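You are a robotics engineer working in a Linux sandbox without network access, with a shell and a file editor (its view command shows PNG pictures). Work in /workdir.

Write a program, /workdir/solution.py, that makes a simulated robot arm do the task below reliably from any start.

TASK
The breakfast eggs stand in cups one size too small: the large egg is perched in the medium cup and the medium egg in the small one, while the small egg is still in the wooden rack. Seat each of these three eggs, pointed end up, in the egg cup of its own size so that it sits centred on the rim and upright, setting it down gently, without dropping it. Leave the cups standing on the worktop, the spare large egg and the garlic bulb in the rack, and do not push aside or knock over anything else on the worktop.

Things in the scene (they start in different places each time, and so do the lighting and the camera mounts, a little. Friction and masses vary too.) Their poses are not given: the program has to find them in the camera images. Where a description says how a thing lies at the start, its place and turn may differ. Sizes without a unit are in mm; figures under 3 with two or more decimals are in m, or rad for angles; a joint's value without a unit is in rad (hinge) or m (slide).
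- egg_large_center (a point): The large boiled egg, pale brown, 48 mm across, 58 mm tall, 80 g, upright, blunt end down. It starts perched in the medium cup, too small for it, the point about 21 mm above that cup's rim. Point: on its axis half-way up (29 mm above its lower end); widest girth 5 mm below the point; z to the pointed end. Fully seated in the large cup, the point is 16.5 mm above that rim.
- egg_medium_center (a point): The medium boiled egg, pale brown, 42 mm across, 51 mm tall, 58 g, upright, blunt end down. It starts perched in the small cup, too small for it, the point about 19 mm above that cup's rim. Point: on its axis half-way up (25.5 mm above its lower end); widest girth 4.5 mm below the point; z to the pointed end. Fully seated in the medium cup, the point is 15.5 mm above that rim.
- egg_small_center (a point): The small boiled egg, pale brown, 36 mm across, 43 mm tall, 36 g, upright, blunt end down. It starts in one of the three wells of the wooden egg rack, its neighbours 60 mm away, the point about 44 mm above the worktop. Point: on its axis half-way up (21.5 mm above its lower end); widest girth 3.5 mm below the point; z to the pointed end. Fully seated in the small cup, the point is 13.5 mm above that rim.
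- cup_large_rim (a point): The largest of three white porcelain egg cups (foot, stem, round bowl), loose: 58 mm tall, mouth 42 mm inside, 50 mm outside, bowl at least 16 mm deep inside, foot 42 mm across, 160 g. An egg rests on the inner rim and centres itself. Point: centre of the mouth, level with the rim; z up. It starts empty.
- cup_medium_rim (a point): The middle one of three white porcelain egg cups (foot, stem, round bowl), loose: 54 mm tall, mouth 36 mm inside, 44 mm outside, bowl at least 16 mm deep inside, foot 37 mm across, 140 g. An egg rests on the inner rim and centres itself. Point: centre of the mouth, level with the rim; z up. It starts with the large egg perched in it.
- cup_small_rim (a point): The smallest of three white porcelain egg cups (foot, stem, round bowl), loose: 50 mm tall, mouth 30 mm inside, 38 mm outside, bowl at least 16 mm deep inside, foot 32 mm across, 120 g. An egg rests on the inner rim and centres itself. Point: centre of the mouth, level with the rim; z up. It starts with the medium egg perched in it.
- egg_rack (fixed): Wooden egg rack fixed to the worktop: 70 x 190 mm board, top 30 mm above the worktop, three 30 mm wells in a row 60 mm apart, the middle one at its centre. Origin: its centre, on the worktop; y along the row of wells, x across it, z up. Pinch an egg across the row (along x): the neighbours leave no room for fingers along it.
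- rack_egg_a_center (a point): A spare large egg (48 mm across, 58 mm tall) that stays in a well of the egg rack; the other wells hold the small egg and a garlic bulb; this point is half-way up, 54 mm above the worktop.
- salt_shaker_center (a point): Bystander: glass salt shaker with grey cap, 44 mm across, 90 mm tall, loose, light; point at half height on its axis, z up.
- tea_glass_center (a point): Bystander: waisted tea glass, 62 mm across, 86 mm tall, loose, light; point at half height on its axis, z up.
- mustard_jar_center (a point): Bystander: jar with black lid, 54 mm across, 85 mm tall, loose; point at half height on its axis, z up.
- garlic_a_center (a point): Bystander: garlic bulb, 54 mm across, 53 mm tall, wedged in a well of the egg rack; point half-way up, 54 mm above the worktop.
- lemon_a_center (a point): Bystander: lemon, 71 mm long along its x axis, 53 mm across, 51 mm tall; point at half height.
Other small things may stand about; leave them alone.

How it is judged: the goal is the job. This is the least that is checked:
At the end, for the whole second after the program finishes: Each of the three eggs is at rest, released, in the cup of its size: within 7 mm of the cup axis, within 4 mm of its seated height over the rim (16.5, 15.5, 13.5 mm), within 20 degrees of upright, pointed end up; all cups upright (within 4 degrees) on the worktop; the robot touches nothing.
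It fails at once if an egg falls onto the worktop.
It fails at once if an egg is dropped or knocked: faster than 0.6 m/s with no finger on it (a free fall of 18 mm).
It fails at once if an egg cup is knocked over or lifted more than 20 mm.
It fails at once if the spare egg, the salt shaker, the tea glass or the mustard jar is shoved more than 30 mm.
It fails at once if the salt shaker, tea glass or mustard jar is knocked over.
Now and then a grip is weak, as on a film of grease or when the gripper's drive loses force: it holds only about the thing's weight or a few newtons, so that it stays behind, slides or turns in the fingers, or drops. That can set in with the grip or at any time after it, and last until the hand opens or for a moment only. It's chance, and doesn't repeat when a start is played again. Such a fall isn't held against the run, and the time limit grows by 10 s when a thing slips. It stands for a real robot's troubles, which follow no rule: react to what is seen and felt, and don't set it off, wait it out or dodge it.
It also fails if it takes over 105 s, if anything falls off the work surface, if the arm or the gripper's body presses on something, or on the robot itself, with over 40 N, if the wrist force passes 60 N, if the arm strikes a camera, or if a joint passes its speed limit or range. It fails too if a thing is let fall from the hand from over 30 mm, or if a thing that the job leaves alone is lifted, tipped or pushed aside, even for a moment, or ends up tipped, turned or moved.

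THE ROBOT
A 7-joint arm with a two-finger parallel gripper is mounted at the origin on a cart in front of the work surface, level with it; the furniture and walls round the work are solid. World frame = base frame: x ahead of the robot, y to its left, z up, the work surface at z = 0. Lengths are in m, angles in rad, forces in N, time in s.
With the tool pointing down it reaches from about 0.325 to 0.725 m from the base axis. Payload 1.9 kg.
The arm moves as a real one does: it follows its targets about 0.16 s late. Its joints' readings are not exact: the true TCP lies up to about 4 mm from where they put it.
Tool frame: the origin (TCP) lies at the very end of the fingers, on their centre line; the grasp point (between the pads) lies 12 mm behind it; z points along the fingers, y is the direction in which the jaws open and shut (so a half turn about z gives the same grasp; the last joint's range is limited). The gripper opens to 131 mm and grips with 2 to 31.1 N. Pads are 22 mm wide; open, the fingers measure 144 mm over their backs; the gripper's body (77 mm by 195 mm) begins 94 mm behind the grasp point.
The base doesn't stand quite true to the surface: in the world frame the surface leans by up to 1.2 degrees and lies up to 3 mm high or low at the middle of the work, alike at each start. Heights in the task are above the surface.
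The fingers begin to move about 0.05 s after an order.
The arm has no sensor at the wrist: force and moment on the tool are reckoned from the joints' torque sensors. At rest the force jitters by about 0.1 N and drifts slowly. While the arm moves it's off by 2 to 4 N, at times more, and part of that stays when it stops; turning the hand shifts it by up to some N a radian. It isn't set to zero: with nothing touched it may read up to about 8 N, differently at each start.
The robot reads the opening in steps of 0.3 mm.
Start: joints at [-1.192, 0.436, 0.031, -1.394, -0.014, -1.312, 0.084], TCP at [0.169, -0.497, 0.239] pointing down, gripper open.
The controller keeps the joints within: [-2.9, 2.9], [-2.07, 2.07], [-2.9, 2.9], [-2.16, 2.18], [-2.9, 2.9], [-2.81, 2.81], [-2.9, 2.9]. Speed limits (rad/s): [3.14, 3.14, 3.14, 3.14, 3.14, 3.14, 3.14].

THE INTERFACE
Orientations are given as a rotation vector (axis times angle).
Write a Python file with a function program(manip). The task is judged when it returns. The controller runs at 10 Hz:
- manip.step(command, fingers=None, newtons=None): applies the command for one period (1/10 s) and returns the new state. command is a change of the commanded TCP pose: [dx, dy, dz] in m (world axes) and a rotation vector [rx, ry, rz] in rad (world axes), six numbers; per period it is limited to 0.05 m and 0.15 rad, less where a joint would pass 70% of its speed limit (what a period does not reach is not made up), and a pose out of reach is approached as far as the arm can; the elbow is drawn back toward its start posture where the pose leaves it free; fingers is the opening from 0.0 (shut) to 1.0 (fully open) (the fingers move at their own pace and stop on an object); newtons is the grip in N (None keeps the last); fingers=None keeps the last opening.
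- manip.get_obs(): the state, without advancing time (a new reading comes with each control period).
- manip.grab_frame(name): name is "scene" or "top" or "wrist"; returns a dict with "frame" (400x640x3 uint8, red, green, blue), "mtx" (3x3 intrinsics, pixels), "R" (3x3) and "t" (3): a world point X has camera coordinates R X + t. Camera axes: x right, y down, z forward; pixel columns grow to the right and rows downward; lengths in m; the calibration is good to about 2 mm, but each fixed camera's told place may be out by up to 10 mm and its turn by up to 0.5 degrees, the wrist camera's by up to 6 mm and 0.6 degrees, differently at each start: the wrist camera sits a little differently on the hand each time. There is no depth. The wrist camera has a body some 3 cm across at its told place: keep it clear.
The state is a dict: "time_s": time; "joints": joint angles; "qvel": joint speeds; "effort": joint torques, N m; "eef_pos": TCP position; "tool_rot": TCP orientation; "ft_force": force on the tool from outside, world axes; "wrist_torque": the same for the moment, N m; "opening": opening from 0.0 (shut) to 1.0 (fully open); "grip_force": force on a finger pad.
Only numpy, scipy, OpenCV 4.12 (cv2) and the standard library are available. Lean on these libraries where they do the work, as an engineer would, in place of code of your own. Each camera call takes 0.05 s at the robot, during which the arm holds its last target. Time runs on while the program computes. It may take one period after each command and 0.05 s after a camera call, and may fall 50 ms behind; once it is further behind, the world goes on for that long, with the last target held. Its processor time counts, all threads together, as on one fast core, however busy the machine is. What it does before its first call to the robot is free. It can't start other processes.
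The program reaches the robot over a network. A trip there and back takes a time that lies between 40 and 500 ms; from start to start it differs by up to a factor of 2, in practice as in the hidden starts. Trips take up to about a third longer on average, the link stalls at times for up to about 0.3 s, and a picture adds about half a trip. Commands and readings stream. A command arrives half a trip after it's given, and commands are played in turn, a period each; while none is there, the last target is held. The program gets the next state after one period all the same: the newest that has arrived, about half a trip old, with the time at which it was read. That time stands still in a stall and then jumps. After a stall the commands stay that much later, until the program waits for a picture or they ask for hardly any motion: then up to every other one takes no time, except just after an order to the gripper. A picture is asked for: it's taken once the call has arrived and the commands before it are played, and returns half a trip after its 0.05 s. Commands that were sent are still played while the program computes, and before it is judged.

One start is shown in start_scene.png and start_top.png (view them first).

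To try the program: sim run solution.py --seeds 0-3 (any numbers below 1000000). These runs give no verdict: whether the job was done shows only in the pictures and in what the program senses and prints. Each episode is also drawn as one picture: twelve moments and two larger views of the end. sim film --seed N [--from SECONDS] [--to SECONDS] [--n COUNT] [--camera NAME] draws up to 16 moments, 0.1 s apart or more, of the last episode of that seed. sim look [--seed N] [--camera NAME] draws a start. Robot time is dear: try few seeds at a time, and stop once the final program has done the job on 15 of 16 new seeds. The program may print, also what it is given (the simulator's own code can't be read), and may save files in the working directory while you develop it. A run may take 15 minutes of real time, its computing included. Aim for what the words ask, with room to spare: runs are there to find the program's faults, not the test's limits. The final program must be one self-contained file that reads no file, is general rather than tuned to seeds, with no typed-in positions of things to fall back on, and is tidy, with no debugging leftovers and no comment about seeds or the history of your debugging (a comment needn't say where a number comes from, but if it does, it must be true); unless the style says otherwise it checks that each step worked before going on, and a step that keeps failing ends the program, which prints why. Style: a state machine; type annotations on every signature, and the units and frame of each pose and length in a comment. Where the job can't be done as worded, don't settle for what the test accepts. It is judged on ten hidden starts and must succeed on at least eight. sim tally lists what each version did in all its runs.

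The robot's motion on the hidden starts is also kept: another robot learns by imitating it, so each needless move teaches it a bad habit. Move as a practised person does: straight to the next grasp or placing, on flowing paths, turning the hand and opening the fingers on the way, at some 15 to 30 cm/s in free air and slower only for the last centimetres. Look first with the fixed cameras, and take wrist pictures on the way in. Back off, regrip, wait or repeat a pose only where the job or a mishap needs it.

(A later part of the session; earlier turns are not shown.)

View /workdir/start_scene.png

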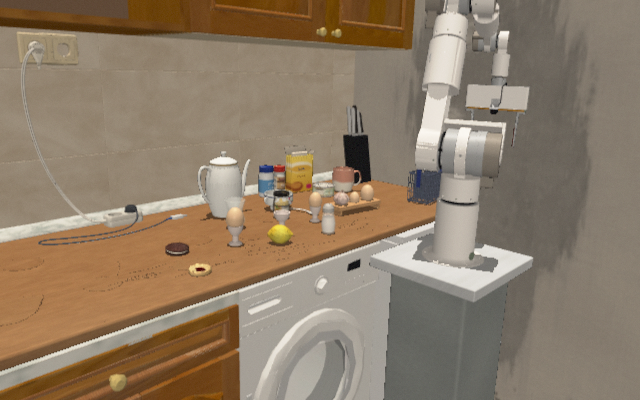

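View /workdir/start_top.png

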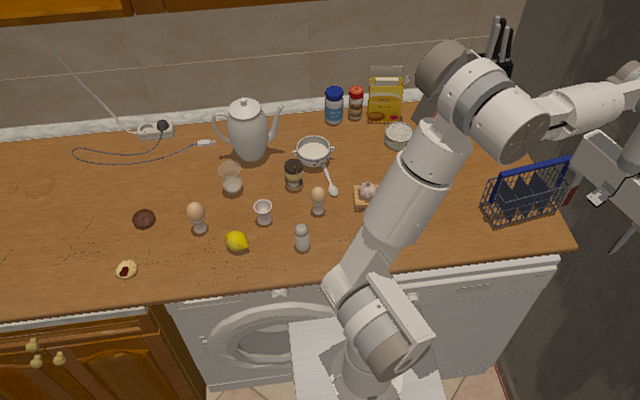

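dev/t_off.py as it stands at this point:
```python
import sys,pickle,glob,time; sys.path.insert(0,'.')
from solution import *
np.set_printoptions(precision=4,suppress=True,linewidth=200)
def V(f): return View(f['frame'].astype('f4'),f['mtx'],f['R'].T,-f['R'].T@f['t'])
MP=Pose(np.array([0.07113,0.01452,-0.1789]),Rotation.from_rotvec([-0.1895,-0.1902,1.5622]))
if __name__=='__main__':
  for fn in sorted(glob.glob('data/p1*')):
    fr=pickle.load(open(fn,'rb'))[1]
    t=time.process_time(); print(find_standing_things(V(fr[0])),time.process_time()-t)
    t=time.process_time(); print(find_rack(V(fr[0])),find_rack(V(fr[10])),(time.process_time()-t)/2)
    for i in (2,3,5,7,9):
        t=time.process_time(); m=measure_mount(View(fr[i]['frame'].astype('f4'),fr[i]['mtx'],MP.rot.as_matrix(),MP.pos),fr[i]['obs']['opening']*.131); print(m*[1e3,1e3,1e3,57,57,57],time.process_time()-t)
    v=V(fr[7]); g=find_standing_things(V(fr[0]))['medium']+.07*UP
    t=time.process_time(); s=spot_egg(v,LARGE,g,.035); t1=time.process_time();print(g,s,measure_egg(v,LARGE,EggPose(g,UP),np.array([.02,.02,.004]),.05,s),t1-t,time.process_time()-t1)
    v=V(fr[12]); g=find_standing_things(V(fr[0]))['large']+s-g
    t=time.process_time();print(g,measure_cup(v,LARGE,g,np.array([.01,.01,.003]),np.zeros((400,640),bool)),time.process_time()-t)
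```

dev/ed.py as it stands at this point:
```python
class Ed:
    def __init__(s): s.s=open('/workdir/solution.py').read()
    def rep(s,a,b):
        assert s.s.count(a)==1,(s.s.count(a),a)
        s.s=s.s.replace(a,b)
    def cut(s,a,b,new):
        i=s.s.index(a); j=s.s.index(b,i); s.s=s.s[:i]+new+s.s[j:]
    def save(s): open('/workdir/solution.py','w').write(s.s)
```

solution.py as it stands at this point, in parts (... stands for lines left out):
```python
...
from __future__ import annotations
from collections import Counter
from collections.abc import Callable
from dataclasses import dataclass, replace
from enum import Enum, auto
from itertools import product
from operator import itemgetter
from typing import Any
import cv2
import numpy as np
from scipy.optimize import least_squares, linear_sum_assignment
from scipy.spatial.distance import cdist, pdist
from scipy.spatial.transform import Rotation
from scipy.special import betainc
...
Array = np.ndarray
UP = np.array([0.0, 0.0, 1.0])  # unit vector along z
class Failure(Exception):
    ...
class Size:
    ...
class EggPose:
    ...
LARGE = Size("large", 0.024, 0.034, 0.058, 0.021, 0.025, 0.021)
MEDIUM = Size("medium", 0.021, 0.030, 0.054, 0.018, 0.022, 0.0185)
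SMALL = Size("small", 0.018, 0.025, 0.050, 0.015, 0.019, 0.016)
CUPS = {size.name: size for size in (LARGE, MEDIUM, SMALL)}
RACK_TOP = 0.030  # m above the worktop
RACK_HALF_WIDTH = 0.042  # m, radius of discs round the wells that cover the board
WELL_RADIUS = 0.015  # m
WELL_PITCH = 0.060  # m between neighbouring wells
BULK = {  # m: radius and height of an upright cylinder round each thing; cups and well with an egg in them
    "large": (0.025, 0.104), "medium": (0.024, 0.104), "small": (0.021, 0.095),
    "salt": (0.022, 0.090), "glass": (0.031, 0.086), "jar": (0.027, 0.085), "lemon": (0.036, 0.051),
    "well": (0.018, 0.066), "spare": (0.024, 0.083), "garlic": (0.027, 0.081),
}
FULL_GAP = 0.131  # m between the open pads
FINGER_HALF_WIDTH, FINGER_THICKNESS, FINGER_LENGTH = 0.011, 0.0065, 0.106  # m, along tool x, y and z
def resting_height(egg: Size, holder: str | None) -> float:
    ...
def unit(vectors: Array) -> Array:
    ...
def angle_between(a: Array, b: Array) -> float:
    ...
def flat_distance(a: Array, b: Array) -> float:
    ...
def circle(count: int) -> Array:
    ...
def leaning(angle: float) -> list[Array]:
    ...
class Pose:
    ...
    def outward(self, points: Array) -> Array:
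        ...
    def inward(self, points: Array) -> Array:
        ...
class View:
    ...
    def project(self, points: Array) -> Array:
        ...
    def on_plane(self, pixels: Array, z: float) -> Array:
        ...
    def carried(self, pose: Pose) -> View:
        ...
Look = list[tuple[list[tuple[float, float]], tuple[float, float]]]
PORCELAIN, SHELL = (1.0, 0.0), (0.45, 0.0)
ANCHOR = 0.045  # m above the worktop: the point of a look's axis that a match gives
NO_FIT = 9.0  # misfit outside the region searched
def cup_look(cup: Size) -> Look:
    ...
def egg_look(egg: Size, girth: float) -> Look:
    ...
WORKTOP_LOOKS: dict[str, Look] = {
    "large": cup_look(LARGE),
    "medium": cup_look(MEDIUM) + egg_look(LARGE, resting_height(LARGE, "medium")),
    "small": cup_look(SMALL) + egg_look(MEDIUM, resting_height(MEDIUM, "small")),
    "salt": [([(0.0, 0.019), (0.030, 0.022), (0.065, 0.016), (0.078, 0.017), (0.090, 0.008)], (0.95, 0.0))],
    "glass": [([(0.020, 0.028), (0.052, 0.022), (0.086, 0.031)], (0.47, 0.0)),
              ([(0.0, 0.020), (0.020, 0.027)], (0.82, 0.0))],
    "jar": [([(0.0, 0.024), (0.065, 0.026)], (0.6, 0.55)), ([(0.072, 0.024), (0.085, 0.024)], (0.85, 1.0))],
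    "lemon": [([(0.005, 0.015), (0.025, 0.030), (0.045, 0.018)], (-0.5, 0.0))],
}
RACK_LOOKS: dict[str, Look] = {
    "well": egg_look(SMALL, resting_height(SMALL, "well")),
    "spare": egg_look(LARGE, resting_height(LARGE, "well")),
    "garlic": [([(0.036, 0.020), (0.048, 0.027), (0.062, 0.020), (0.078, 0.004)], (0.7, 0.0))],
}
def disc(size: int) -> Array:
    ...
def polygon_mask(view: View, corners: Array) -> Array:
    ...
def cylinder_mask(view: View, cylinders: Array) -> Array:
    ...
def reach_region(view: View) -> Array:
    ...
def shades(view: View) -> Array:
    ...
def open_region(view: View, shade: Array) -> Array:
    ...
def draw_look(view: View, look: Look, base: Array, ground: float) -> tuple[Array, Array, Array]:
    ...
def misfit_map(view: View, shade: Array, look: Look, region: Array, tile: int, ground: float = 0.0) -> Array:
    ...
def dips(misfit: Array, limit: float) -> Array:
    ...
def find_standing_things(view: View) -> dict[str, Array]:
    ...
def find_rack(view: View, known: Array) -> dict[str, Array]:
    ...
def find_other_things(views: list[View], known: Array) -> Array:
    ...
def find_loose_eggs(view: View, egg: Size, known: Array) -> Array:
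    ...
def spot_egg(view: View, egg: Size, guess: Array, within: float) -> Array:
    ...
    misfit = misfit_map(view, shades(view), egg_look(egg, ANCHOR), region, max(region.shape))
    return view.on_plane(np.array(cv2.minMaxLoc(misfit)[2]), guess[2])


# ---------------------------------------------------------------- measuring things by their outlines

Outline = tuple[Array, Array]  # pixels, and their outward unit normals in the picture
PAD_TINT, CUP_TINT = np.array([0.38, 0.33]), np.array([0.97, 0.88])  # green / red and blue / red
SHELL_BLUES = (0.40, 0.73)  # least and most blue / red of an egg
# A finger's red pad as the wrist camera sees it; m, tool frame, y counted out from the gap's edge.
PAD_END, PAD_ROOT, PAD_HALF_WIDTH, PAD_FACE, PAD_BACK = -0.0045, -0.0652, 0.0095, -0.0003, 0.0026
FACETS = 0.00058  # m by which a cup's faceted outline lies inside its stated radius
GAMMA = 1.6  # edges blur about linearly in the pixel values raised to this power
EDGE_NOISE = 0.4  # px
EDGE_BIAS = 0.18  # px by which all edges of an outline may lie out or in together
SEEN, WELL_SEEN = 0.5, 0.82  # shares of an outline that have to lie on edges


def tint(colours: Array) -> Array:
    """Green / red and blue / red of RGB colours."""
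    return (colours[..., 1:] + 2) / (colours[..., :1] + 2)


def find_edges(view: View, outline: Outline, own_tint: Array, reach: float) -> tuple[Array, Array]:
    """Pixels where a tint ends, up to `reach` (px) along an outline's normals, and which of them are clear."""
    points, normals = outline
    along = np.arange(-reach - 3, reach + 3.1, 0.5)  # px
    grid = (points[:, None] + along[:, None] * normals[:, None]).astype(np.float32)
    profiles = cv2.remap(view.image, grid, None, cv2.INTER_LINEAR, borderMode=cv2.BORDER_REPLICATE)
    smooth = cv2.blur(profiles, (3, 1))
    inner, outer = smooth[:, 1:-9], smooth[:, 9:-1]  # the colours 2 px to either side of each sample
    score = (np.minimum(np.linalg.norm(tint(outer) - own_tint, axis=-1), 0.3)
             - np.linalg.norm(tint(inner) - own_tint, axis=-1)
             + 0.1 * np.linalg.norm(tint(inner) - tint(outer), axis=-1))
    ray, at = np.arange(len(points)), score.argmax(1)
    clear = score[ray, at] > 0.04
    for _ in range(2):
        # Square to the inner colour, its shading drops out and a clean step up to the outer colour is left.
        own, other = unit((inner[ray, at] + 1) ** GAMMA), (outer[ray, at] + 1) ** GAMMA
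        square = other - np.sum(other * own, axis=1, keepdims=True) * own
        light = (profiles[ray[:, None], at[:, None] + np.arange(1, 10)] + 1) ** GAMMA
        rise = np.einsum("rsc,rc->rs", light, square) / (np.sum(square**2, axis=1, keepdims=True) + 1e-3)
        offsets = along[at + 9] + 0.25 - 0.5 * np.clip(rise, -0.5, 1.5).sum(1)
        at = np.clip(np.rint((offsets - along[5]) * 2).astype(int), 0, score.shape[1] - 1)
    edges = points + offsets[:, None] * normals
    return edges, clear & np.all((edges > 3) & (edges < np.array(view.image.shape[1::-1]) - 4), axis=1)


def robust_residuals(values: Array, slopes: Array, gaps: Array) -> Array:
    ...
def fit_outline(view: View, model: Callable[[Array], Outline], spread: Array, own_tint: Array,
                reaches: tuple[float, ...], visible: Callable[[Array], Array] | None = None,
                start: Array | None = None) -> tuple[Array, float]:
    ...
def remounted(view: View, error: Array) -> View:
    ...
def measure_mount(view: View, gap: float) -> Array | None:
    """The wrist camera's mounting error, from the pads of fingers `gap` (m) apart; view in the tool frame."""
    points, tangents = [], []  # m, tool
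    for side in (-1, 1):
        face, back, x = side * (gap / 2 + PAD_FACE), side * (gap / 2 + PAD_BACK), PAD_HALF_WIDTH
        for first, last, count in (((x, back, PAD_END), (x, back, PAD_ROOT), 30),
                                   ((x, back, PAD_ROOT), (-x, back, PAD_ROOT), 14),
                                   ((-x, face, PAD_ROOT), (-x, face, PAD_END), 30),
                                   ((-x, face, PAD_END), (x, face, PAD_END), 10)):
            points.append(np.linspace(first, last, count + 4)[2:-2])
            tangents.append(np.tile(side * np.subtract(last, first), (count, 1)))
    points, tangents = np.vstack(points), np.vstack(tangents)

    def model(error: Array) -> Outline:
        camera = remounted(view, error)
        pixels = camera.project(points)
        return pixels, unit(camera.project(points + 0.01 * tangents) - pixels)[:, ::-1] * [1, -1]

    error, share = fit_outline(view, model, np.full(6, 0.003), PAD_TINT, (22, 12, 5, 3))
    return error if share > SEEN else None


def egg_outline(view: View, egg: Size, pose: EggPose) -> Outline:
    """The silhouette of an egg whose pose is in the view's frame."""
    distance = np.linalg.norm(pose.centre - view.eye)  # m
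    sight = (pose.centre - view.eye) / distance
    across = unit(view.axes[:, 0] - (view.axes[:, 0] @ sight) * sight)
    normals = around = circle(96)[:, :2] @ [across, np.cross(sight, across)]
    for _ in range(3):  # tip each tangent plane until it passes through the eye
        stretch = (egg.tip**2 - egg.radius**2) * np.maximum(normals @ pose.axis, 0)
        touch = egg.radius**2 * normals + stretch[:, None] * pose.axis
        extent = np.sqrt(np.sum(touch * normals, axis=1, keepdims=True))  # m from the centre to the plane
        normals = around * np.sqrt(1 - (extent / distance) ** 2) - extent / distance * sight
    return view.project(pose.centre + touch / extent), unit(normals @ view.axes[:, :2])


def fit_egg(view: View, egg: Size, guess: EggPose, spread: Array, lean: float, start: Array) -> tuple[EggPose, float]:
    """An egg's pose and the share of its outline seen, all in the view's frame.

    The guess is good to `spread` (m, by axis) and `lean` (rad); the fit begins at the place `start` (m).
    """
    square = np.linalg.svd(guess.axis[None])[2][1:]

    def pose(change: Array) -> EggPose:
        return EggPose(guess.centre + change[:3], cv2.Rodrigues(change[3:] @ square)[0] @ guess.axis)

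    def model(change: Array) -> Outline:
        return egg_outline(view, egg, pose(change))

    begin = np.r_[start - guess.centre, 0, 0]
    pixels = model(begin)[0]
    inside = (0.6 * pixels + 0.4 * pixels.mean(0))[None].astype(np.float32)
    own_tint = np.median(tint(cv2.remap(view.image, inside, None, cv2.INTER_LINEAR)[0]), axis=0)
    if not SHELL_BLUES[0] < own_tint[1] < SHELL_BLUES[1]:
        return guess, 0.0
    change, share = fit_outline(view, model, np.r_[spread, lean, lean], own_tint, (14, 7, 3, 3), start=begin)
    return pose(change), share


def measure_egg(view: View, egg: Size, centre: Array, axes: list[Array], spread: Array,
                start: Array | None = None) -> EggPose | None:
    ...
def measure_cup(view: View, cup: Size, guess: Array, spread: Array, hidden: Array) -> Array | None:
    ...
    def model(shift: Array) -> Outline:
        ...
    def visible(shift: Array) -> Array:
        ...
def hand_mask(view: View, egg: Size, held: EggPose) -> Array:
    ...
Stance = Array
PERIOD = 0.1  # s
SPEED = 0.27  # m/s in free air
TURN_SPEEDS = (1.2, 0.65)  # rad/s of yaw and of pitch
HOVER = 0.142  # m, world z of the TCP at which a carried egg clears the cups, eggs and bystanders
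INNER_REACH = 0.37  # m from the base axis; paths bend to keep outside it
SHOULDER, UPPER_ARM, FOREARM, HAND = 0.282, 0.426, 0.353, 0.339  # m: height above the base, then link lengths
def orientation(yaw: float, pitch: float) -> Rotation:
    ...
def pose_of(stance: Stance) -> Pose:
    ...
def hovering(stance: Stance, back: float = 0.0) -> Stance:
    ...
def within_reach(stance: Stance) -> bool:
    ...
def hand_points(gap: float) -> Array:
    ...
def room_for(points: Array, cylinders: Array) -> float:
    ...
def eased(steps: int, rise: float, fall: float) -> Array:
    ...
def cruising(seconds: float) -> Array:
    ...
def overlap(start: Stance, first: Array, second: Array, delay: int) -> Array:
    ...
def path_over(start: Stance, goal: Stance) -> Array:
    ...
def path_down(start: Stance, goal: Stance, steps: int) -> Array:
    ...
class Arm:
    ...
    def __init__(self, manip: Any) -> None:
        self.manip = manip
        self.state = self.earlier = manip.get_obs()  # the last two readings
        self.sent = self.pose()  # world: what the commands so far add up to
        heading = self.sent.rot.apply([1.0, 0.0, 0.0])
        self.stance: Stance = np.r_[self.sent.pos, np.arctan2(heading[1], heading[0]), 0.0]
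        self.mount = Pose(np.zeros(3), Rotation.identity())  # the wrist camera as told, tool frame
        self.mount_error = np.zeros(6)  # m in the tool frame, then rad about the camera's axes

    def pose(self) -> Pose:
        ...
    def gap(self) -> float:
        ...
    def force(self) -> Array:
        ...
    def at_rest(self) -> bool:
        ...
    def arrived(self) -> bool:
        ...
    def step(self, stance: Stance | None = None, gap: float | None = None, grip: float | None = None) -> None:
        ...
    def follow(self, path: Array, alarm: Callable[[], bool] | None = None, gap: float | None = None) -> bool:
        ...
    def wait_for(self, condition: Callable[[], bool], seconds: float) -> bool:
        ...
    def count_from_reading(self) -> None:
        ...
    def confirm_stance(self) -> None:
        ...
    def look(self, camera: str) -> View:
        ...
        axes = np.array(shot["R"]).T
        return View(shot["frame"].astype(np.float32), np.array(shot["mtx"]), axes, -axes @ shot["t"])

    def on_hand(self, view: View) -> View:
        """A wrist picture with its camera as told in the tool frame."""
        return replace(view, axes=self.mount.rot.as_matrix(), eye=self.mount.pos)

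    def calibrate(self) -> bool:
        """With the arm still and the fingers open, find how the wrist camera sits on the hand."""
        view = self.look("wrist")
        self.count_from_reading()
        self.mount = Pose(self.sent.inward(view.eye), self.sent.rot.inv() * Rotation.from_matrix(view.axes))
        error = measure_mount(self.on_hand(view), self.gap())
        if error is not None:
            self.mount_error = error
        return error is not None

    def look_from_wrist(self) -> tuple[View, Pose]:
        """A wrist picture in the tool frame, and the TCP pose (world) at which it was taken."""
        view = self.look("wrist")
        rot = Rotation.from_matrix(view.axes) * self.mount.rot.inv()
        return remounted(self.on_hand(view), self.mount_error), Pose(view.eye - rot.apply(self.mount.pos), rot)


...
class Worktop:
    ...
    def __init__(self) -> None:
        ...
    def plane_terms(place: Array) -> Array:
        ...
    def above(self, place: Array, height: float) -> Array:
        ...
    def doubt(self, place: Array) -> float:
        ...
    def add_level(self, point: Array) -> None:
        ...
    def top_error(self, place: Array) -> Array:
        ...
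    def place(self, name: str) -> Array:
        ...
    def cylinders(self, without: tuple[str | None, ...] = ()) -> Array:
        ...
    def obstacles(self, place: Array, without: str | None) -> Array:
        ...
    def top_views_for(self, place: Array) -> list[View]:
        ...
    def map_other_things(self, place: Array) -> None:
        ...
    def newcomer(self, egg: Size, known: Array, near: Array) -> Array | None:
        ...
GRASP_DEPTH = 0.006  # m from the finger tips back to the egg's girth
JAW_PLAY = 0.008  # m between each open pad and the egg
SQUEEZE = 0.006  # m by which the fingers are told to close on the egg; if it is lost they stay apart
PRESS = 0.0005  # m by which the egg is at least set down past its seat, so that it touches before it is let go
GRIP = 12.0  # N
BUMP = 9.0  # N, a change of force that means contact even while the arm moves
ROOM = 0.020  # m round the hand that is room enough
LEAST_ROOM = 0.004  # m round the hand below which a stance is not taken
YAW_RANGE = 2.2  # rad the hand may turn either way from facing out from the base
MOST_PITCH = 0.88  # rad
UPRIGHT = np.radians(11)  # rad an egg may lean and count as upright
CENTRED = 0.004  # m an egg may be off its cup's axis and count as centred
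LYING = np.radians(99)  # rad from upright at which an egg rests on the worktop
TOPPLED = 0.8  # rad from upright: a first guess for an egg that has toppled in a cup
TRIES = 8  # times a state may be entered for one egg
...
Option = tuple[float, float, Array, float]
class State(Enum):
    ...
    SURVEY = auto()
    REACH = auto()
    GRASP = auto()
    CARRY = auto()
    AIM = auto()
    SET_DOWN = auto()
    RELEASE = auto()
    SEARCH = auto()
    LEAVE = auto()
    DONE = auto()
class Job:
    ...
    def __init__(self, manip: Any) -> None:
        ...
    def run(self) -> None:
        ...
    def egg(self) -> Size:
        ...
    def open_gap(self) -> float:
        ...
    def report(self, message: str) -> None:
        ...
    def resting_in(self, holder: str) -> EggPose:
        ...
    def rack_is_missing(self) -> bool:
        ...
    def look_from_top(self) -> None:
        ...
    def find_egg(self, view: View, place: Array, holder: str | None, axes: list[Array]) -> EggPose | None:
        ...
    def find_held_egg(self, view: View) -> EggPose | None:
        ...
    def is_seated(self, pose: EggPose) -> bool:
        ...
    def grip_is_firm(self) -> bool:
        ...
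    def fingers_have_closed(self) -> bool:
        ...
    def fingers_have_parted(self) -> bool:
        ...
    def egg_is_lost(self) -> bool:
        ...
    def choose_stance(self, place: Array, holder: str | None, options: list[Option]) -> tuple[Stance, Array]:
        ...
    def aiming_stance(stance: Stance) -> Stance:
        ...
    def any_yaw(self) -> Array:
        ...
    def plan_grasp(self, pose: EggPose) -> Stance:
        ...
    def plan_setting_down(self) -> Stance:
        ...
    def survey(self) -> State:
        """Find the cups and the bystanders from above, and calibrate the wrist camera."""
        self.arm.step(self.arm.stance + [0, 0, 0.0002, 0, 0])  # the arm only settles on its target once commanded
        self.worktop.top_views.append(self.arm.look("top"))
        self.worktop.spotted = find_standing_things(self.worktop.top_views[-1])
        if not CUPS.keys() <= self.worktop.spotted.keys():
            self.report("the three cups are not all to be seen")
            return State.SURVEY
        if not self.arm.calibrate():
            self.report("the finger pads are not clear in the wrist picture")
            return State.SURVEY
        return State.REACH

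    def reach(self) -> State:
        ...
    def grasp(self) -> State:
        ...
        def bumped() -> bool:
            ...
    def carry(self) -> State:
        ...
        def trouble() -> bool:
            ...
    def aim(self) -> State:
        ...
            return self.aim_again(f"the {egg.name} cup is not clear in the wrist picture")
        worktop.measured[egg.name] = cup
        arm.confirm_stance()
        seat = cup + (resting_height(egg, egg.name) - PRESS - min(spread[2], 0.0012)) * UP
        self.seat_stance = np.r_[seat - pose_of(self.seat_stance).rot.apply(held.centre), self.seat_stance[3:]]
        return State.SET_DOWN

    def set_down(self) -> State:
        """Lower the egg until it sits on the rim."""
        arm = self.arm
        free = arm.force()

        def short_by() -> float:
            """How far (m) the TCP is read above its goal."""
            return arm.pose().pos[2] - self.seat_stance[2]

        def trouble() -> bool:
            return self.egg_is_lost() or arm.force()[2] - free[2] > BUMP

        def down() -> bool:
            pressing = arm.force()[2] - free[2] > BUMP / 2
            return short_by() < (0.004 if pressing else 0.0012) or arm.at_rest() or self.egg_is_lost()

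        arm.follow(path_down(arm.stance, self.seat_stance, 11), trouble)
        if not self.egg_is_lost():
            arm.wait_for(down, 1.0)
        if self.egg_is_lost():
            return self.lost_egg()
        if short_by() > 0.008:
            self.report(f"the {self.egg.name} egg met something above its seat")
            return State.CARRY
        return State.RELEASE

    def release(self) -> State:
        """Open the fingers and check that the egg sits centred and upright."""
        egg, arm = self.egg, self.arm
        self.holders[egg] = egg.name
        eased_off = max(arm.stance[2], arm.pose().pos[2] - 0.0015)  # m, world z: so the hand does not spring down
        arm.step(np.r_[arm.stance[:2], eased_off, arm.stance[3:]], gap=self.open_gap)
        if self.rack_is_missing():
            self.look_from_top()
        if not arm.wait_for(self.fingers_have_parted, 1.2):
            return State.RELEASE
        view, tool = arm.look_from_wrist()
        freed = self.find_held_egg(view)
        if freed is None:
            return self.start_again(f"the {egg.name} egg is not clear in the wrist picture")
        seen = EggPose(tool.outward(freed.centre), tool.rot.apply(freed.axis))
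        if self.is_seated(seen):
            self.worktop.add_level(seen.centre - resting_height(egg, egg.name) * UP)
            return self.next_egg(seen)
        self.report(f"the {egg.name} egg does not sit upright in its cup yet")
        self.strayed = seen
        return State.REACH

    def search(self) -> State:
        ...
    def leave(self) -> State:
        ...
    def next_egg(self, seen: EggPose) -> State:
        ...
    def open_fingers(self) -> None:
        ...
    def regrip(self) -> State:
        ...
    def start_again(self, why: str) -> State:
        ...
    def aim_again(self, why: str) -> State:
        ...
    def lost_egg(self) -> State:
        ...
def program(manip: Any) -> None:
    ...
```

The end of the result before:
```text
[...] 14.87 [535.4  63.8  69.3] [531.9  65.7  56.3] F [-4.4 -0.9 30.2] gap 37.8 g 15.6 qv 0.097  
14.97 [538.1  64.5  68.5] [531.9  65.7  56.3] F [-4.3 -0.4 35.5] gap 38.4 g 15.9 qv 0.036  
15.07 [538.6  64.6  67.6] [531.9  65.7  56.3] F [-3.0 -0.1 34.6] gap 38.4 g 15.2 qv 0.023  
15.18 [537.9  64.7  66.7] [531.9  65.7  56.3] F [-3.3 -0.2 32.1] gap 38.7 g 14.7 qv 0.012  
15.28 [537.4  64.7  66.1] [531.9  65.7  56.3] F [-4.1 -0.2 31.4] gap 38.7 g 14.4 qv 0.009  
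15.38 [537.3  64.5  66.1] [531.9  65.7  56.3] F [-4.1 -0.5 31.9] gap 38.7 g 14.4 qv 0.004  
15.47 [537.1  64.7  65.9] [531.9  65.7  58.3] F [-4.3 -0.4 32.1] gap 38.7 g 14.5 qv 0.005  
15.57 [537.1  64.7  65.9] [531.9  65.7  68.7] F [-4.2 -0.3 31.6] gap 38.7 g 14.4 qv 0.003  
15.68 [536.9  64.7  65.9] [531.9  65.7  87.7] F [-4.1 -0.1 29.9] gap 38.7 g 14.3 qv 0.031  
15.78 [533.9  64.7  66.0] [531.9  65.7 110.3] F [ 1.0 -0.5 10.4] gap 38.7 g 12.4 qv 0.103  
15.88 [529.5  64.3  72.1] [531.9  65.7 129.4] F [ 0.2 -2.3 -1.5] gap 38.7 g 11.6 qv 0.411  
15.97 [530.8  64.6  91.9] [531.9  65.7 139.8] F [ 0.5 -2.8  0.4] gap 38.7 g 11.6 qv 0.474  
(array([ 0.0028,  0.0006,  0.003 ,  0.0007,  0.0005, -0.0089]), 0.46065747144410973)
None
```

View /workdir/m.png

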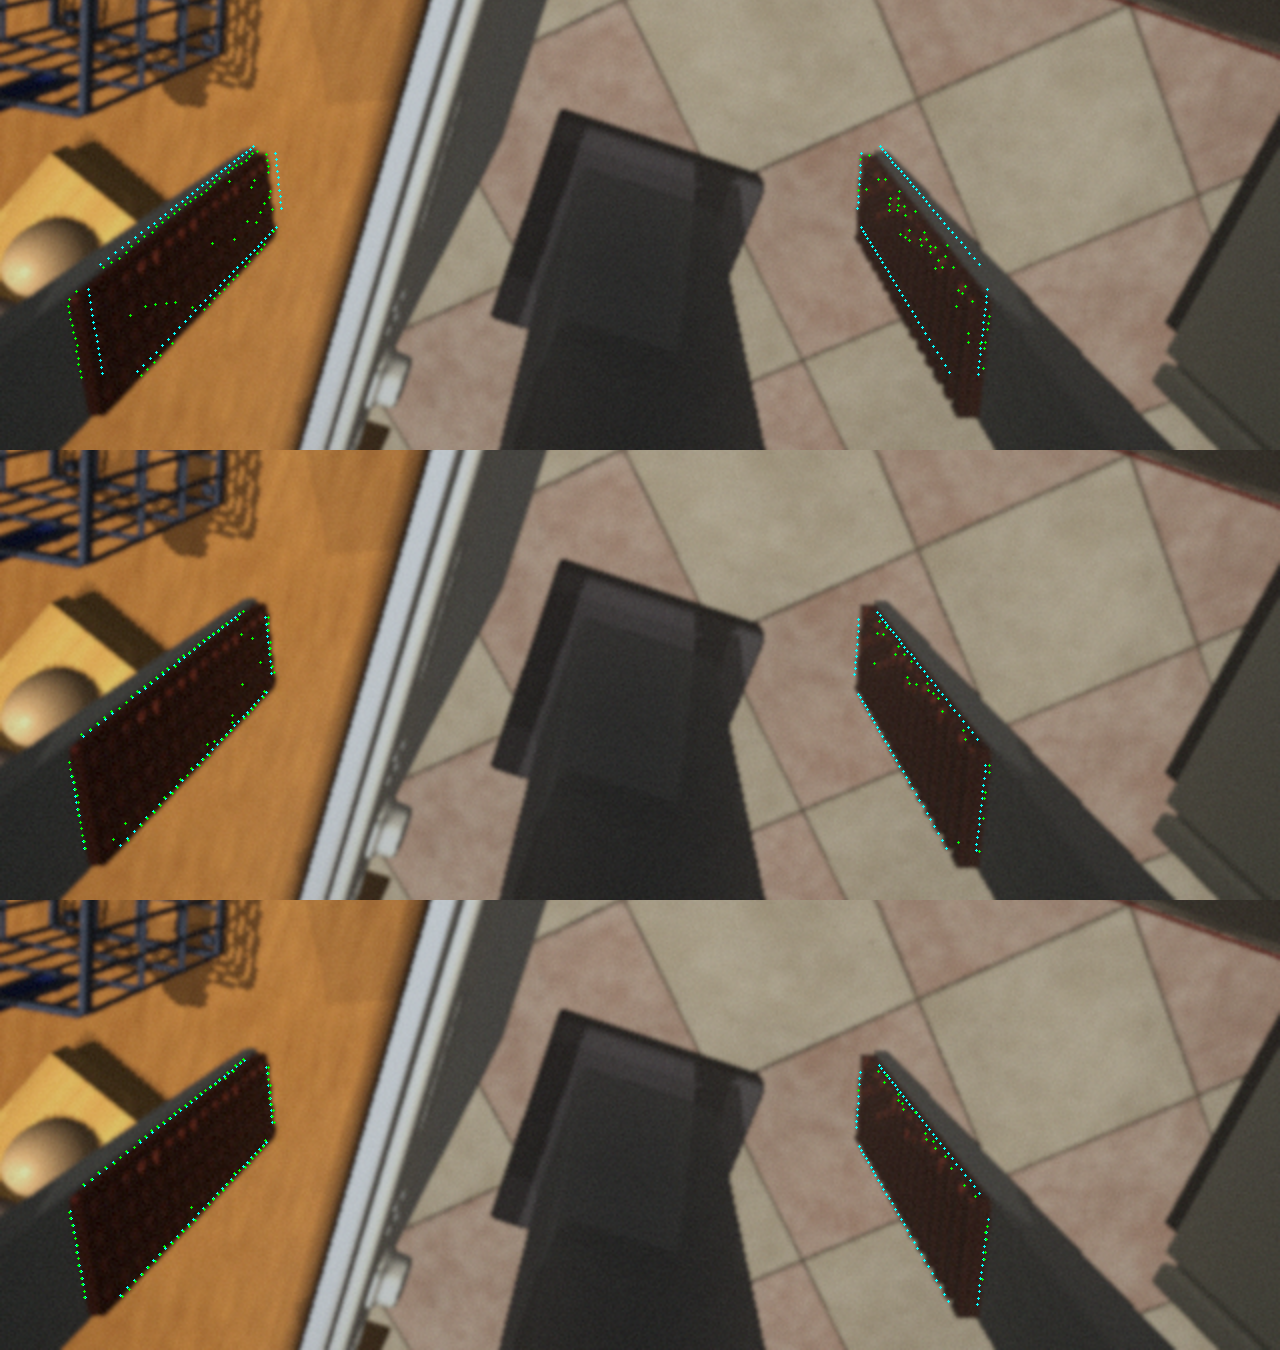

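```bash
cd /workdir && sim look --seed 16 --camera wrist; ls -t pics | head -3
```

```text
picture: /workdir/pics/look_179.png
look_179.png
film_27_51.png
film_26_16.png
```

```bash
cd /workdir && time (for s in $(seq 10 90); do p=$(sim look --seed $s --camera wrist | sed 's/picture: //'); mv $p looks/wrist_$s.png; done); python3 - <<'E'
import cv2,pickle,numpy as np
a=cv2.imread('/workdir/looks/wrist_16.png'); fr=[f for f in pickle.load(open('/workdir/data/r_2184047.pkl','rb'))[1] if f['name']=='wrist']
b=fr[0]['frame'][...,::-1]; print(a.shape,np.abs(a.astype(int)-b).mean(),a.mean((0,1)),b.mean((0,1)),fr[0]['mtx'])
E
```

```text
(400, 640, 3) 8.764401041666666 [ 68.78373828  87.09049609 104.32178125] [ 68.78598828  87.03894922 104.19640625] [[415.32340812   0.         316.71794363]
 [  0.         415.32340812 204.75344771]
 [  0.           0.           1.        ]]

real	5m49.574s
user	0m3.290s
sys	0m0.801s
```

```bash
cd /workdir && cat > dev/t_m2.py <<'E'
import sys; sys.path.insert(0,'dev')
from t_off import *
import solution as S
K=np.array([[415.3,0,319.5],[0,415.3,199.5],[0,0,1]]); rng=np.random.default_rng(0)
fo=S.fit_outline; last={}
def spy2(view,model,*a,**k):
    r=fo(view,model,*a,**k); last['r']=r; px=model(r[0])[0].reshape(2,-1,2)
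    last['t']=[np.median(tint(cv2.remap(view.image,(.6*p+.4*p.mean(0))[None].astype('f4'),None,1)[0]),axis=0) for p in px]; return r
S.fit_outline=spy2; R=[]
for s in range(10,91):
    im=cv2.imread(f'looks/wrist_{s}.png')[...,::-1].astype('f4'); im=np.clip(cv2.GaussianBlur(im,(0,0),.6)+rng.normal(0,1.5,im.shape),0,255).astype('f4')
    measure_mount(View(im,K,MP.rot.as_matrix(),MP.pos),.1309); R.append(np.r_[s,last['r'][1],*last['t'],last['r'][0]*1e3])
R=np.array(R); np.set_printoptions(precision=2); print(R[np.argsort(R[:,1])[:12]]); print(np.percentile(R,[0,10,50,90,100],axis=0)[:,1:])
import glob
print('logged')
for fn in sorted(glob.glob('data/r_*')):
    f=[f for f in pickle.load(open(fn,'rb'))[1] if f['name']=='wrist'][:2]; o=[]
    for g in f:
        measure_mount(View(g['frame'].astype('f4'),g['mtx'],MP.rot.as_matrix(),MP.pos),g['obs']['opening']*.131); o.append(np.r_[last['r'][1],last['r'][0]*1e3])
    print(fn[7:14],*o)
E
python3 dev/t_m2.py
```

```text
[[ 70.     0.41   0.45   0.33   0.64   0.54  -1.95   4.1   -1.45   3.04  -1.25   1.51]
 [ 16.     0.46   0.5    0.33   0.68   0.56   3.3    1.1    3.05   5.73   3.46  -3.42]
 [ 66.     0.5    0.49   0.35   0.67   0.57   0.76   4.46  -1.15   1.04   7.06  -3.55]
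 [ 49.     0.52   0.58   0.4    0.59   0.48  -2.26  -1.93   1.01   4.71   4.15   1.02]
 [ 69.     0.52   0.55   0.38   0.64   0.49  -4.16  -0.89   0.43   1.97   4.43  -5.72]
 [ 14.     0.54   0.44   0.34   0.64   0.5    3.28  -1.74   1.28   2.85   6.72  -3.83]
 [ 84.     0.58   0.41   0.32   0.66   0.54   2.08   1.09  -1.57   7.96   1.52  -0.9 ]
 [ 15.     0.59   0.53   0.32   0.57   0.46  -0.57   4.37   3.6    9.36  10.57  -5.98]
 [ 42.     0.6    0.52   0.37   0.64   0.52   1.15   2.3    0.47   3.24   5.8    1.62]
 [ 46.     0.61   0.43   0.34   0.59   0.49  -2.76   0.08   0.81   0.05   8.1    2.33]
 [ 38.     0.64   0.48   0.34   0.61   0.51   3.48  -1.88   1.75   5.5    7.49 -10.66]
 [ 64.     0.67   0.44   0.32   0.51   0.41  -0.49   1.39  -3.96   6.9    9.06   0.3 ]]
[[  0.41   0.41   0.3    0.4    0.29  -5.34  -4.57  -5.09   0.05  -1.25 -10.66]
 [  0.6    0.42   0.32   0.42   0.31  -3.54  -3.18  -3.96   2.99   2.59  -7.84]
 [  0.84   0.44   0.34   0.44   0.34   0.26   0.08   0.22   7.03   7.29  -3.28]
 [  0.88   0.51   0.37   0.6    0.49   3.52   3.03   3.39  11.58  12.92   1.71]
 [  0.9    0.58   0.4    0.68   0.57   4.34   4.46   4.21  16.28  15.04   5.47]]
logged
2154288 [ 0.87  3.23 -0.9  -0.95  0.77 -1.34 -5.09] [ 0.86  3.3  -1.33 -0.51 -0.04  0.65 -8.33]
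2154544 [0.8  1.3  3.73 0.86 1.41 2.36 2.6 ] [ 0.91  1.14  3.23  0.99  1.9   4.1  -2.79]
2160757 [0.79 1.14 3.55 0.79 2.7  3.09 1.8 ] [ 0.91  1.18  3.23  0.98  1.99  3.76 -3.47]
2160780 [ 0.89  3.23 -1.04 -1.01  1.14 -0.78 -5.79] [ 0.87  3.61 -1.27 -0.58 -1.94  0.18 -9.22]
2160792 [ 0.77 -2.62 -0.32 -4.74  3.1   2.36  5.24] [ 0.84 -2.25 -0.67 -4.42  0.53  3.54 -0.22]
2160798 [ 0.88 -1.53 -0.96  2.43  2.66  5.07  1.27] [ 0.87 -1.44 -1.44  2.6   1.6   7.09 -3.53]
2162788 [ 0.89 -1.01 -2.3   4.24  2.84  3.41  2.93] [ 0.91 -0.98 -2.59  4.38  1.77  4.12 -2.26]
2162818 [ 0.88 -5.03 -1.84 -2.24 -1.44  1.38 -4.05] [ 0.9  -5.16 -1.98 -2.15 -1.09  1.34 -8.68]
2162820 [ 0.87 -1.44  1.85  1.05  5.73 -0.83  5.5 ] [ 0.91 -1.    1.62  1.5   2.77 -0.5  -1.08]
2162846 [ 0.91  0.37  2.1   1.22  1.06 -1.91 -5.13] [ 0.93  0.19  1.87  1.26  1.91 -1.23 -8.93]
2163798 [ 0.88 -1.67 -0.98  2.37  3.6   5.33  1.63] [ 0.9  -1.52 -1.4   2.66  1.89  7.11 -2.77]
2164955 [ 0.89  2.5   3.17 -2.86 -0.64  4.37  3.42] [ 0.93  2.39  2.61 -2.79  0.43  6.53 -2.14]
2164967 [ 0.87 -2.89 -0.38  3.83  0.98  5.23 -1.22] [ 0.88 -3.09 -0.76  3.97  1.26  6.88 -4.12]
2165008 [ 0.88  3.38 -1.31 -2.3   2.38 -4.1  -3.16] [ 0.95  3.39 -1.36 -2.14  1.25 -3.97 -6.55]
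2165036 [ 0.59 -0.11 -2.8   1.93 -4.54  1.18 -3.71] [ 0.87 -0.76 -2.85  1.87 -2.66  1.7  -4.31]
2177731 [ 0.91  2.67  2.89  0.71 -0.48 -3.93  0.39] [ 0.91  2.55  2.46  0.86  0.83 -2.58 -5.62]
2178450 [ 0.9  -3.6  -3.13 -0.13  3.67  3.61  1.76] [ 0.91 -3.48 -3.41  0.08  2.96  4.22 -4.12]
2179495 [ 0.87 -1.39  2.26 -1.38 -4.29  3.39 -4.01] [ 0.89 -1.62  1.93 -1.4  -3.49  4.77 -7.72]
2180284 [ 0.89  1.02  0.83 -0.42  0.13 -4.55 -1.11] [ 0.9   1.08  0.49 -0.09 -0.76 -3.47 -6.18]
2181450 [ 0.9  -0.82  2.09  3.24 -3.24  2.72  5.72] [ 0.88 -0.9   1.76  3.28 -2.17  3.55  0.11]
2182375 [ 0.89 -1.09  1.24  1.96 -1.48  2.67  1.84] [ 0.92 -1.35  1.15  2.03 -1.79  2.67 -1.99]
2183630 [ 0.91 -3.56 -3.11 -0.1   3.46  3.5   1.95] [ 0.92 -3.39 -3.45  0.08  2.49  4.56 -3.86]
2184047 [ 0.46  2.76  0.57  3.04  0.67  0.53 -8.95] [ 0.46  2.42  0.81  2.95  0.61 -0.14 -5.2 ]
2184780 [ 0.88 -2.05  0.89 -4.41 -3.94  6.1   1.62] [ 0.92 -2.12  0.4  -4.42 -3.28  7.94 -4.02]
```

```bash
cd /workdir && python3 - <<'E'
import sys; sys.path.insert(0,'dev')
from ed import Ed
e=Ed()
e.rep('''PAD_TINT, CUP_TINT = np.array([0.38, 0.33]), np.array([0.97, 0.88])  # green / red and blue / red''',
'''CUP_TINT = np.array([0.97, 0.88])  # green / red and blue / red''')
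e.rep('''def find_edges(view''','''def inner_tint(view: View, pixels: Array) -> Array:
    """The tint inside the outline that some pixels trace."""
    inside = (0.6 * pixels + 0.4 * pixels.mean(0))[None].astype(np.float32)
    return np.median(tint(cv2.remap(view.image, inside, None, cv2.INTER_LINEAR)[0]), axis=0)


def find_edges(view''')
e.rep('''    error, share = fit_outline(view, model, np.full(6, 0.003), PAD_TINT, (22, 12, 5, 3))
''','''    error, share = np.zeros(6), 0.0
    for reaches in ((22, 12), (7, 3, 3)):  # px
        tints = [inner_tint(view, pad) for pad in np.split(model(error)[0], 2)]  # a sheen may grey either pad
        error, share = fit_outline(view, model, np.full(6, 0.003), np.repeat(tints, len(points) // 2, axis=0)[:, None],
                                   reaches, start=error)
''')
e.rep('''    pixels = model(begin)[0]
    inside = (0.6 * pixels + 0.4 * pixels.mean(0))[None].astype(np.float32)
    own_tint = np.median(tint(cv2.remap(view.image, inside, None, cv2.INTER_LINEAR)[0]), axis=0)
''','''    own_tint = inner_tint(view, model(begin)[0])
''')
e.rep('''        self.mount_error = np.zeros(6)  # m in''','''        self.mount_error: Array | None = None  # m in''')
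e.cut('    def calibrate(self)','        rot = Rotation.from_matrix(view.axes) * self.mount','''    def calibrate(self) -> None:
        """With the arm still and the fingers open, find how the wrist camera sits on the hand."""
        view = self.look("wrist")
        self.count_from_reading()
        self.mount = Pose(self.sent.inward(view.eye), self.sent.rot.inv() * Rotation.from_matrix(view.axes))
        self.mount_error = measure_mount(self.on_hand(view), self.gap())

    def look_from_wrist(self) -> tuple[View, Pose]:
        """A wrist picture in the tool frame, and the TCP pose (world) at which it was taken."""
        view = self.look("wrist")
        if self.mount_error is None:  # the pads did not show well at the start; here the light is different
            self.mount_error = measure_mount(self.on_hand(view), self.gap())
        if self.mount_error is None:
            raise Failure("the finger pads are not clear in the wrist pictures, so that camera cannot be calibrated")
''')
e.rep('''        if not self.arm.calibrate():
            self.report("the finger pads are not clear in the wrist picture")
            return State.SURVEY
''','''        self.arm.calibrate()
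''')
e.cut('    def set_down(self)','    def release(self)','''    def set_down(self) -> State:
        """Lower the egg until it sits on the rim."""
        arm = self.arm
        free, gap = arm.force(), arm.gap()

        def short_by() -> float:
            """How far (m) the TCP is read above its goal."""
            return arm.pose().pos[2] - self.seat_stance[2]

        def trouble() -> bool:
            """Whether the egg is lost or pushes back hard."""
            return self.egg_is_lost() or arm.force()[2] - free[2] > BUMP

        def down() -> bool:
            """Whether the egg goes no further."""
            pressing = arm.force()[2] - free[2] > BUMP / 2
            return short_by() < (0.004 if pressing else 0.0012) or arm.at_rest() or trouble()

        if arm.follow(path_down(arm.stance, self.seat_stance, 11), trouble):
            arm.wait_for(down, 1.0)
        if self.egg_is_lost():
            return self.lost_egg()
        slid = arm.gap() < gap - 0.001  # down the fingers, so that it reaches its seat early
        if short_by() > 0.008 and not slid:
            self.report(f"the {self.egg.name} egg met something above its seat")
            return State.CARRY
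        return State.RELEASE

''')
e.save()
E
python3 dev/t_m2.py
```

```text
[[66.    0.48  0.49  0.35  0.83  0.77 -2.8   2.19  2.82  3.52  4.34  4.13]
 [40.    0.5   0.45  0.34  0.96  0.92 -1.61  0.57  1.09  6.94  2.27 -5.08]
 [58.    0.77  0.5   0.36  0.52  0.42 -2.99  2.22  0.22  7.93  4.54  1.34]
 [64.    0.77  0.44  0.32  0.51  0.4  -0.74  1.37 -4.09  8.65  9.   -0.17]
 [15.    0.79  0.53  0.32  0.56  0.45 -1.41  4.26  3.19 14.15 11.47 -4.27]
 [49.    0.79  0.58  0.4   0.6   0.48 -2.56 -2.78  0.68  8.14  8.92 -0.87]
 [69.    0.79  0.55  0.38  0.63  0.49 -4.95 -1.63 -0.15  8.89  8.39 -8.  ]
 [20.    0.8   0.45  0.33  0.49  0.39 -1.09 -0.83  1.84 12.03  9.59  4.23]
 [33.    0.82  0.42  0.33  0.43  0.32 -5.38 -1.34 -0.87  5.48 11.54 -6.81]
 [38.    0.83  0.48  0.34  0.6   0.5   2.67 -2.48  1.27 10.41 11.28 -9.45]
 [84.    0.83  0.41  0.31  0.67  0.54  2.22  0.66 -1.61  7.65  3.63 -1.87]
 [82.    0.84  0.46  0.32  0.55  0.45 -1.15  0.47  2.15 11.27  9.26 -8.13]]
[[  0.48   0.41   0.3    0.41   0.28  -5.38  -4.59  -5.09   2.33  -0.16 -10.83]
 [  0.82   0.42   0.32   0.42   0.31  -3.6   -3.08  -3.88   3.82   3.39  -8.28]
 [  0.87   0.44   0.34   0.44   0.35  -0.16  -0.03   0.26   7.88   8.39  -3.46]
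 [  0.9    0.51   0.37   0.61   0.49   3.51   2.73   3.19  12.8   12.71   1.65]
 [  0.91   0.58   0.4    0.96   0.92   4.3    4.26   4.23  15.99  16.33   5.21]]
logged
2154288 [ 0.89  3.35 -0.89 -0.92  0.1  -1.4  -5.02] [ 0.91  3.26 -1.36 -0.58 -0.1   0.82 -8.29]
2154544 [0.93 1.1  3.48 0.71 2.56 3.75 2.75] [ 0.55 -4.53 -1.43  9.57  6.18 11.18 -0.97]
2160757 [0.93 1.08 3.48 0.71 2.89 3.63 2.35] [ 0.55 -4.51 -1.27  9.55  6.13 10.53 -0.03]
2160780 [ 0.91  3.3  -1.   -0.98  0.66 -0.97 -5.73] [  0.91   3.5   -1.32  -0.59  -1.09   0.2  -10.15]
2160792 [ 0.9  -2.65 -0.42 -4.75  3.48  2.7   5.09] [ 0.88 -2.25 -0.64 -4.3   0.45  3.06 -0.88]
2160798 [ 0.91 -1.52 -0.96  2.43  2.59  5.19  1.36] [ 0.91 -1.56 -1.45  2.58  2.58  7.17 -3.71]
2162788 [ 0.89 -1.   -2.3   4.24  2.69  3.42  3.08] [ 0.92 -0.9  -2.6   4.39  1.26  4.22 -2.25]
2162818 [ 0.87 -5.01 -1.8  -2.24 -1.72  1.22 -3.79] [ 0.92 -5.13 -2.06 -2.12 -1.15  1.97 -8.22]
2162820 [ 0.89 -1.23  1.92  1.16  4.44 -1.33  4.83] [ 0.93 -0.94  1.61  1.52  2.22 -0.44 -1.  ]
2162846 [ 0.91  0.37  2.09  1.22  1.06 -1.83 -5.14] [ 0.93  0.31  1.79  1.31  1.42 -0.76 -9.34]
2163798 [ 0.92 -1.7  -1.05  2.32  3.76  5.8   1.46] [ 0.92 -1.47 -1.44  2.67  1.64  7.27 -3.37]
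2164955 [ 0.62 -1.05 -1.32  1.06  5.61 13.23  4.79] [ 0.57 -2.97 -1.33  5.66  2.81 10.53  0.57]
2164967 [ 0.91 -2.92 -0.38  3.83  1.07  5.23 -1.24] [ 0.89 -3.05 -0.84  4.01  1.21  7.21 -4.71]
2165008 [ 0.91  3.42 -1.19 -2.27  2.11 -4.75 -3.13] [ 0.95  3.4  -1.27 -2.11  0.82 -4.3  -6.02]
2165036 [ 0.9  -0.51 -2.9   1.81 -2.82  2.07 -1.49] [ 0.9  -0.75 -2.78  1.92 -2.92  1.05 -4.58]
2177731 [ 0.91  2.55  2.88  0.62  0.43 -3.83  0.21] [ 0.57 -3.34 -2.    8.9   7.17  5.   -2.7 ]
2178450 [ 0.91 -3.51 -3.12 -0.1   3.11  3.58  1.84] [ 0.91 -3.41 -3.44  0.12  2.52  4.33 -4.15]
2179495 [ 0.9  -1.33  2.3  -1.35 -4.79  3.3  -3.73] [ 0.57 -7.19 -1.99  6.82  1.76 10.16 -1.17]
2180284 [ 0.9   0.98  0.76 -0.46  0.42 -4.21 -1.16] [ 0.91  1.11  0.45 -0.09 -0.83 -3.4  -6.61]
2181450 [ 0.92 -0.74  2.18  3.28 -3.84  2.23  5.84] [ 0.89 -0.91  1.89  3.37 -2.58  2.75  0.78]
2182375 [ 0.93 -1.07  1.26  1.95 -1.54  2.56  1.62] [ 0.93 -1.29  1.15  2.07 -2.63  3.   -1.09]
2183630 [ 0.92 -3.53 -3.17 -0.09  3.34  3.75  1.75] [ 0.93 -3.43 -3.44  0.07  2.6   4.4  -3.9 ]
2184047 [ 0.91  1.8   0.75  2.85  3.71  0.09 -3.87] [ 0.9   1.98  0.63  2.94  2.48  0.69 -4.01]
2184780 [ 0.9  -2.1   0.81 -4.49 -3.46  6.66  1.54] [ 0.94 -2.13  0.37 -4.4  -3.18  8.11 -4.1 ]
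```

```bash
cd /workdir && python3 - <<'E'
import sys; sys.path.insert(0,'dev')
from ed import Ed
e=Ed()
e.rep('''CUP_TINT = np.array([0.97, 0.88])  # green''','''PAD_TINT, CUP_TINT = np.array([0.48, 0.38]), np.array([0.97, 0.88])  # green''')
e.cut('    error, share = np.zeros(6), 0.0\n','def egg_outline','''    spread = np.full(6, 0.003)  # m, then rad
    rough = fit_outline(view, model, spread, PAD_TINT, (22, 12, 6))[0]
    tints = [inner_tint(view, pad) for pad in np.split(model(rough)[0], 2)]  # a sheen may grey either pad
    own_tints = np.repeat(tints, len(points) // 2, axis=0)[:, None]
    error, share = fit_outline(view, model, spread, own_tints, (7, 3, 3), start=rough)
    return error if share > PADS_SEEN else None


''')
e.rep("SEEN, WELL_SEEN = 0.5, 0.82  #","SEEN, PADS_SEEN, WELL_SEEN = 0.5, 0.7, 0.82  #")
e.save()
E
python3 dev/t_m2.py
```

```text
[[58.    0.77  0.5   0.36  0.52  0.42 -2.92  2.19  0.24  7.53  4.69  1.26]
 [49.    0.78  0.58  0.4   0.6   0.48 -2.56 -2.78  0.67  8.19  8.96 -1.02]
 [64.    0.78  0.44  0.32  0.51  0.4  -0.74  1.37 -4.09  8.58  9.   -0.06]
 [69.    0.79  0.55  0.38  0.63  0.49 -4.95 -1.62 -0.14  8.83  8.31 -7.94]
 [20.    0.8   0.45  0.33  0.49  0.39 -1.19 -0.89  1.79 12.75  9.94  4.13]
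 [15.    0.81  0.53  0.32  0.56  0.45 -1.46  4.12  3.13 14.52 12.31 -4.16]
 [33.    0.83  0.42  0.33  0.43  0.32 -5.27 -1.28 -0.83  4.87 11.13 -6.99]
 [84.    0.83  0.41  0.31  0.67  0.54  2.2   0.68 -1.62  7.78  3.56 -1.91]
 [14.    0.84  0.44  0.36  0.65  0.5   2.53 -2.64  0.83  7.3  12.17 -2.51]
 [67.    0.84  0.43  0.32  0.42  0.31  3.37 -3.82 -2.57 12.08  7.25 -2.22]
 [55.    0.84  0.45  0.35  0.45  0.35 -3.77  1.21  3.39 11.45  5.71 -0.03]
 [59.    0.84  0.43  0.31  0.42  0.31 -2.65  0.53 -1.46 11.02 11.2   0.02]]
[[  0.77   0.41   0.3    0.41   0.29  -5.27  -4.61  -5.1    2.27  -0.12 -10.77]
 [  0.84   0.42   0.32   0.42   0.31  -3.57  -3.04  -4.04   4.26   3.43  -8.22]
 [  0.87   0.44   0.34   0.44   0.34  -0.1   -0.13   0.22   8.08   8.96  -3.37]
 [  0.9    0.51   0.37   0.6    0.49   3.51   2.87   3.15  12.79  12.75   1.72]
 [  0.91   0.58   0.4    0.68   0.58   4.33   4.12   4.23  15.62  16.5    4.68]]
logged
2154288 [ 0.9   3.33 -0.87 -0.91  0.2  -1.58 -5.12] [ 0.91  3.24 -1.37 -0.59  0.05  0.94 -8.29]
2154544 [0.92 1.1  3.48 0.71 2.55 3.72 2.57] [ 0.91  1.24  3.28  1.05  1.29  3.47 -3.57]
2160757 [0.93 1.09 3.49 0.73 2.76 3.55 2.4 ] [ 0.93  1.3   3.25  1.08  1.06  3.5  -3.62]
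2160780 [ 0.9   3.31 -0.99 -0.99  0.62 -1.01 -5.61] [  0.91   3.49  -1.32  -0.59  -1.12   0.24 -10.05]
2160792 [ 0.89 -2.58 -0.41 -4.72  3.19  2.59  4.69] [ 0.88 -2.22 -0.61 -4.32  0.34  2.89 -1.02]
2160798 [ 0.91 -1.5  -0.97  2.44  2.5   5.24  1.3 ] [ 0.91 -1.57 -1.44  2.58  2.58  7.19 -3.56]
2162788 [ 0.9  -0.98 -2.28  4.25  2.54  3.27  3.01] [ 0.92 -0.94 -2.59  4.37  1.53  4.26 -1.95]
2162818 [ 0.87 -5.   -1.81 -2.24 -1.73  1.26 -3.8 ] [ 0.92 -5.15 -2.09 -2.13 -0.91  2.07 -8.47]
2162820 [ 0.89 -1.28  1.92  1.14  4.69 -1.33  4.97] [ 0.93 -1.01  1.65  1.48  2.8  -0.71 -0.88]
2162846 [ 0.91  0.36  2.09  1.21  1.18 -1.86 -5.14] [ 0.93  0.31  1.8   1.29  1.37 -0.71 -9.  ]
2163798 [ 0.92 -1.69 -1.03  2.33  3.66  5.68  1.45] [ 0.91 -1.4  -1.44  2.69  1.25  7.21 -3.54]
2164955 [ 0.9   2.5   3.23 -2.86 -0.71  4.11  3.52] [ 0.94  2.45  2.66 -2.76 -0.01  6.15 -2.27]
2164967 [ 0.92 -2.91 -0.38  3.82  1.11  5.26 -1.31] [ 0.89 -3.05 -0.83  4.    1.19  7.23 -4.56]
2165008 [ 0.91  3.4  -1.2  -2.29  2.25 -4.74 -3.17] [ 0.95  3.35 -1.28 -2.13  1.25 -4.31 -6.12]
2165036 [ 0.9  -0.5  -2.9   1.83 -2.96  2.08 -1.49] [ 0.9  -0.76 -2.79  1.91 -2.77  1.1  -4.76]
2177731 [ 0.91  2.57  2.87  0.62  0.35 -3.8   0.2 ] [ 0.93  2.63  2.58  0.89  0.21 -3.33 -5.39]
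2178450 [ 0.91 -3.55 -3.13 -0.12  3.37  3.61  1.93] [ 0.91 -3.43 -3.43  0.1   2.66  4.29 -4.06]
2179495 [ 0.9  -1.35  2.3  -1.36 -4.63  3.31 -3.72] [ 0.9  -1.64  1.89 -1.41 -3.37  5.14 -7.46]
2180284 [ 0.91  0.99  0.78 -0.45  0.33 -4.32 -1.05] [ 0.92  1.13  0.46 -0.08 -1.   -3.55 -6.84]
2181450 [ 0.92 -0.75  2.16  3.27 -3.77  2.37  5.92] [ 0.89 -0.93  1.9   3.36 -2.49  2.72  0.8 ]
2182375 [ 0.93 -1.07  1.25  1.95 -1.53  2.62  1.56] [ 0.93 -1.36  1.2   2.03 -2.25  2.8  -0.87]
2183630 [ 0.92 -3.51 -3.17 -0.09  3.21  3.8   1.73] [ 0.93 -3.44 -3.41  0.1   2.63  4.28 -3.73]
2184047 [ 0.92  1.77  0.77  2.84  3.82 -0.04 -3.74] [ 0.91  1.98  0.69  2.94  2.51  0.34 -3.93]
2184780 [ 0.9  -2.08  0.88 -4.45 -3.64  6.21  1.48] [ 0.94 -2.13  0.38 -4.41 -3.18  8.06 -3.97]
```

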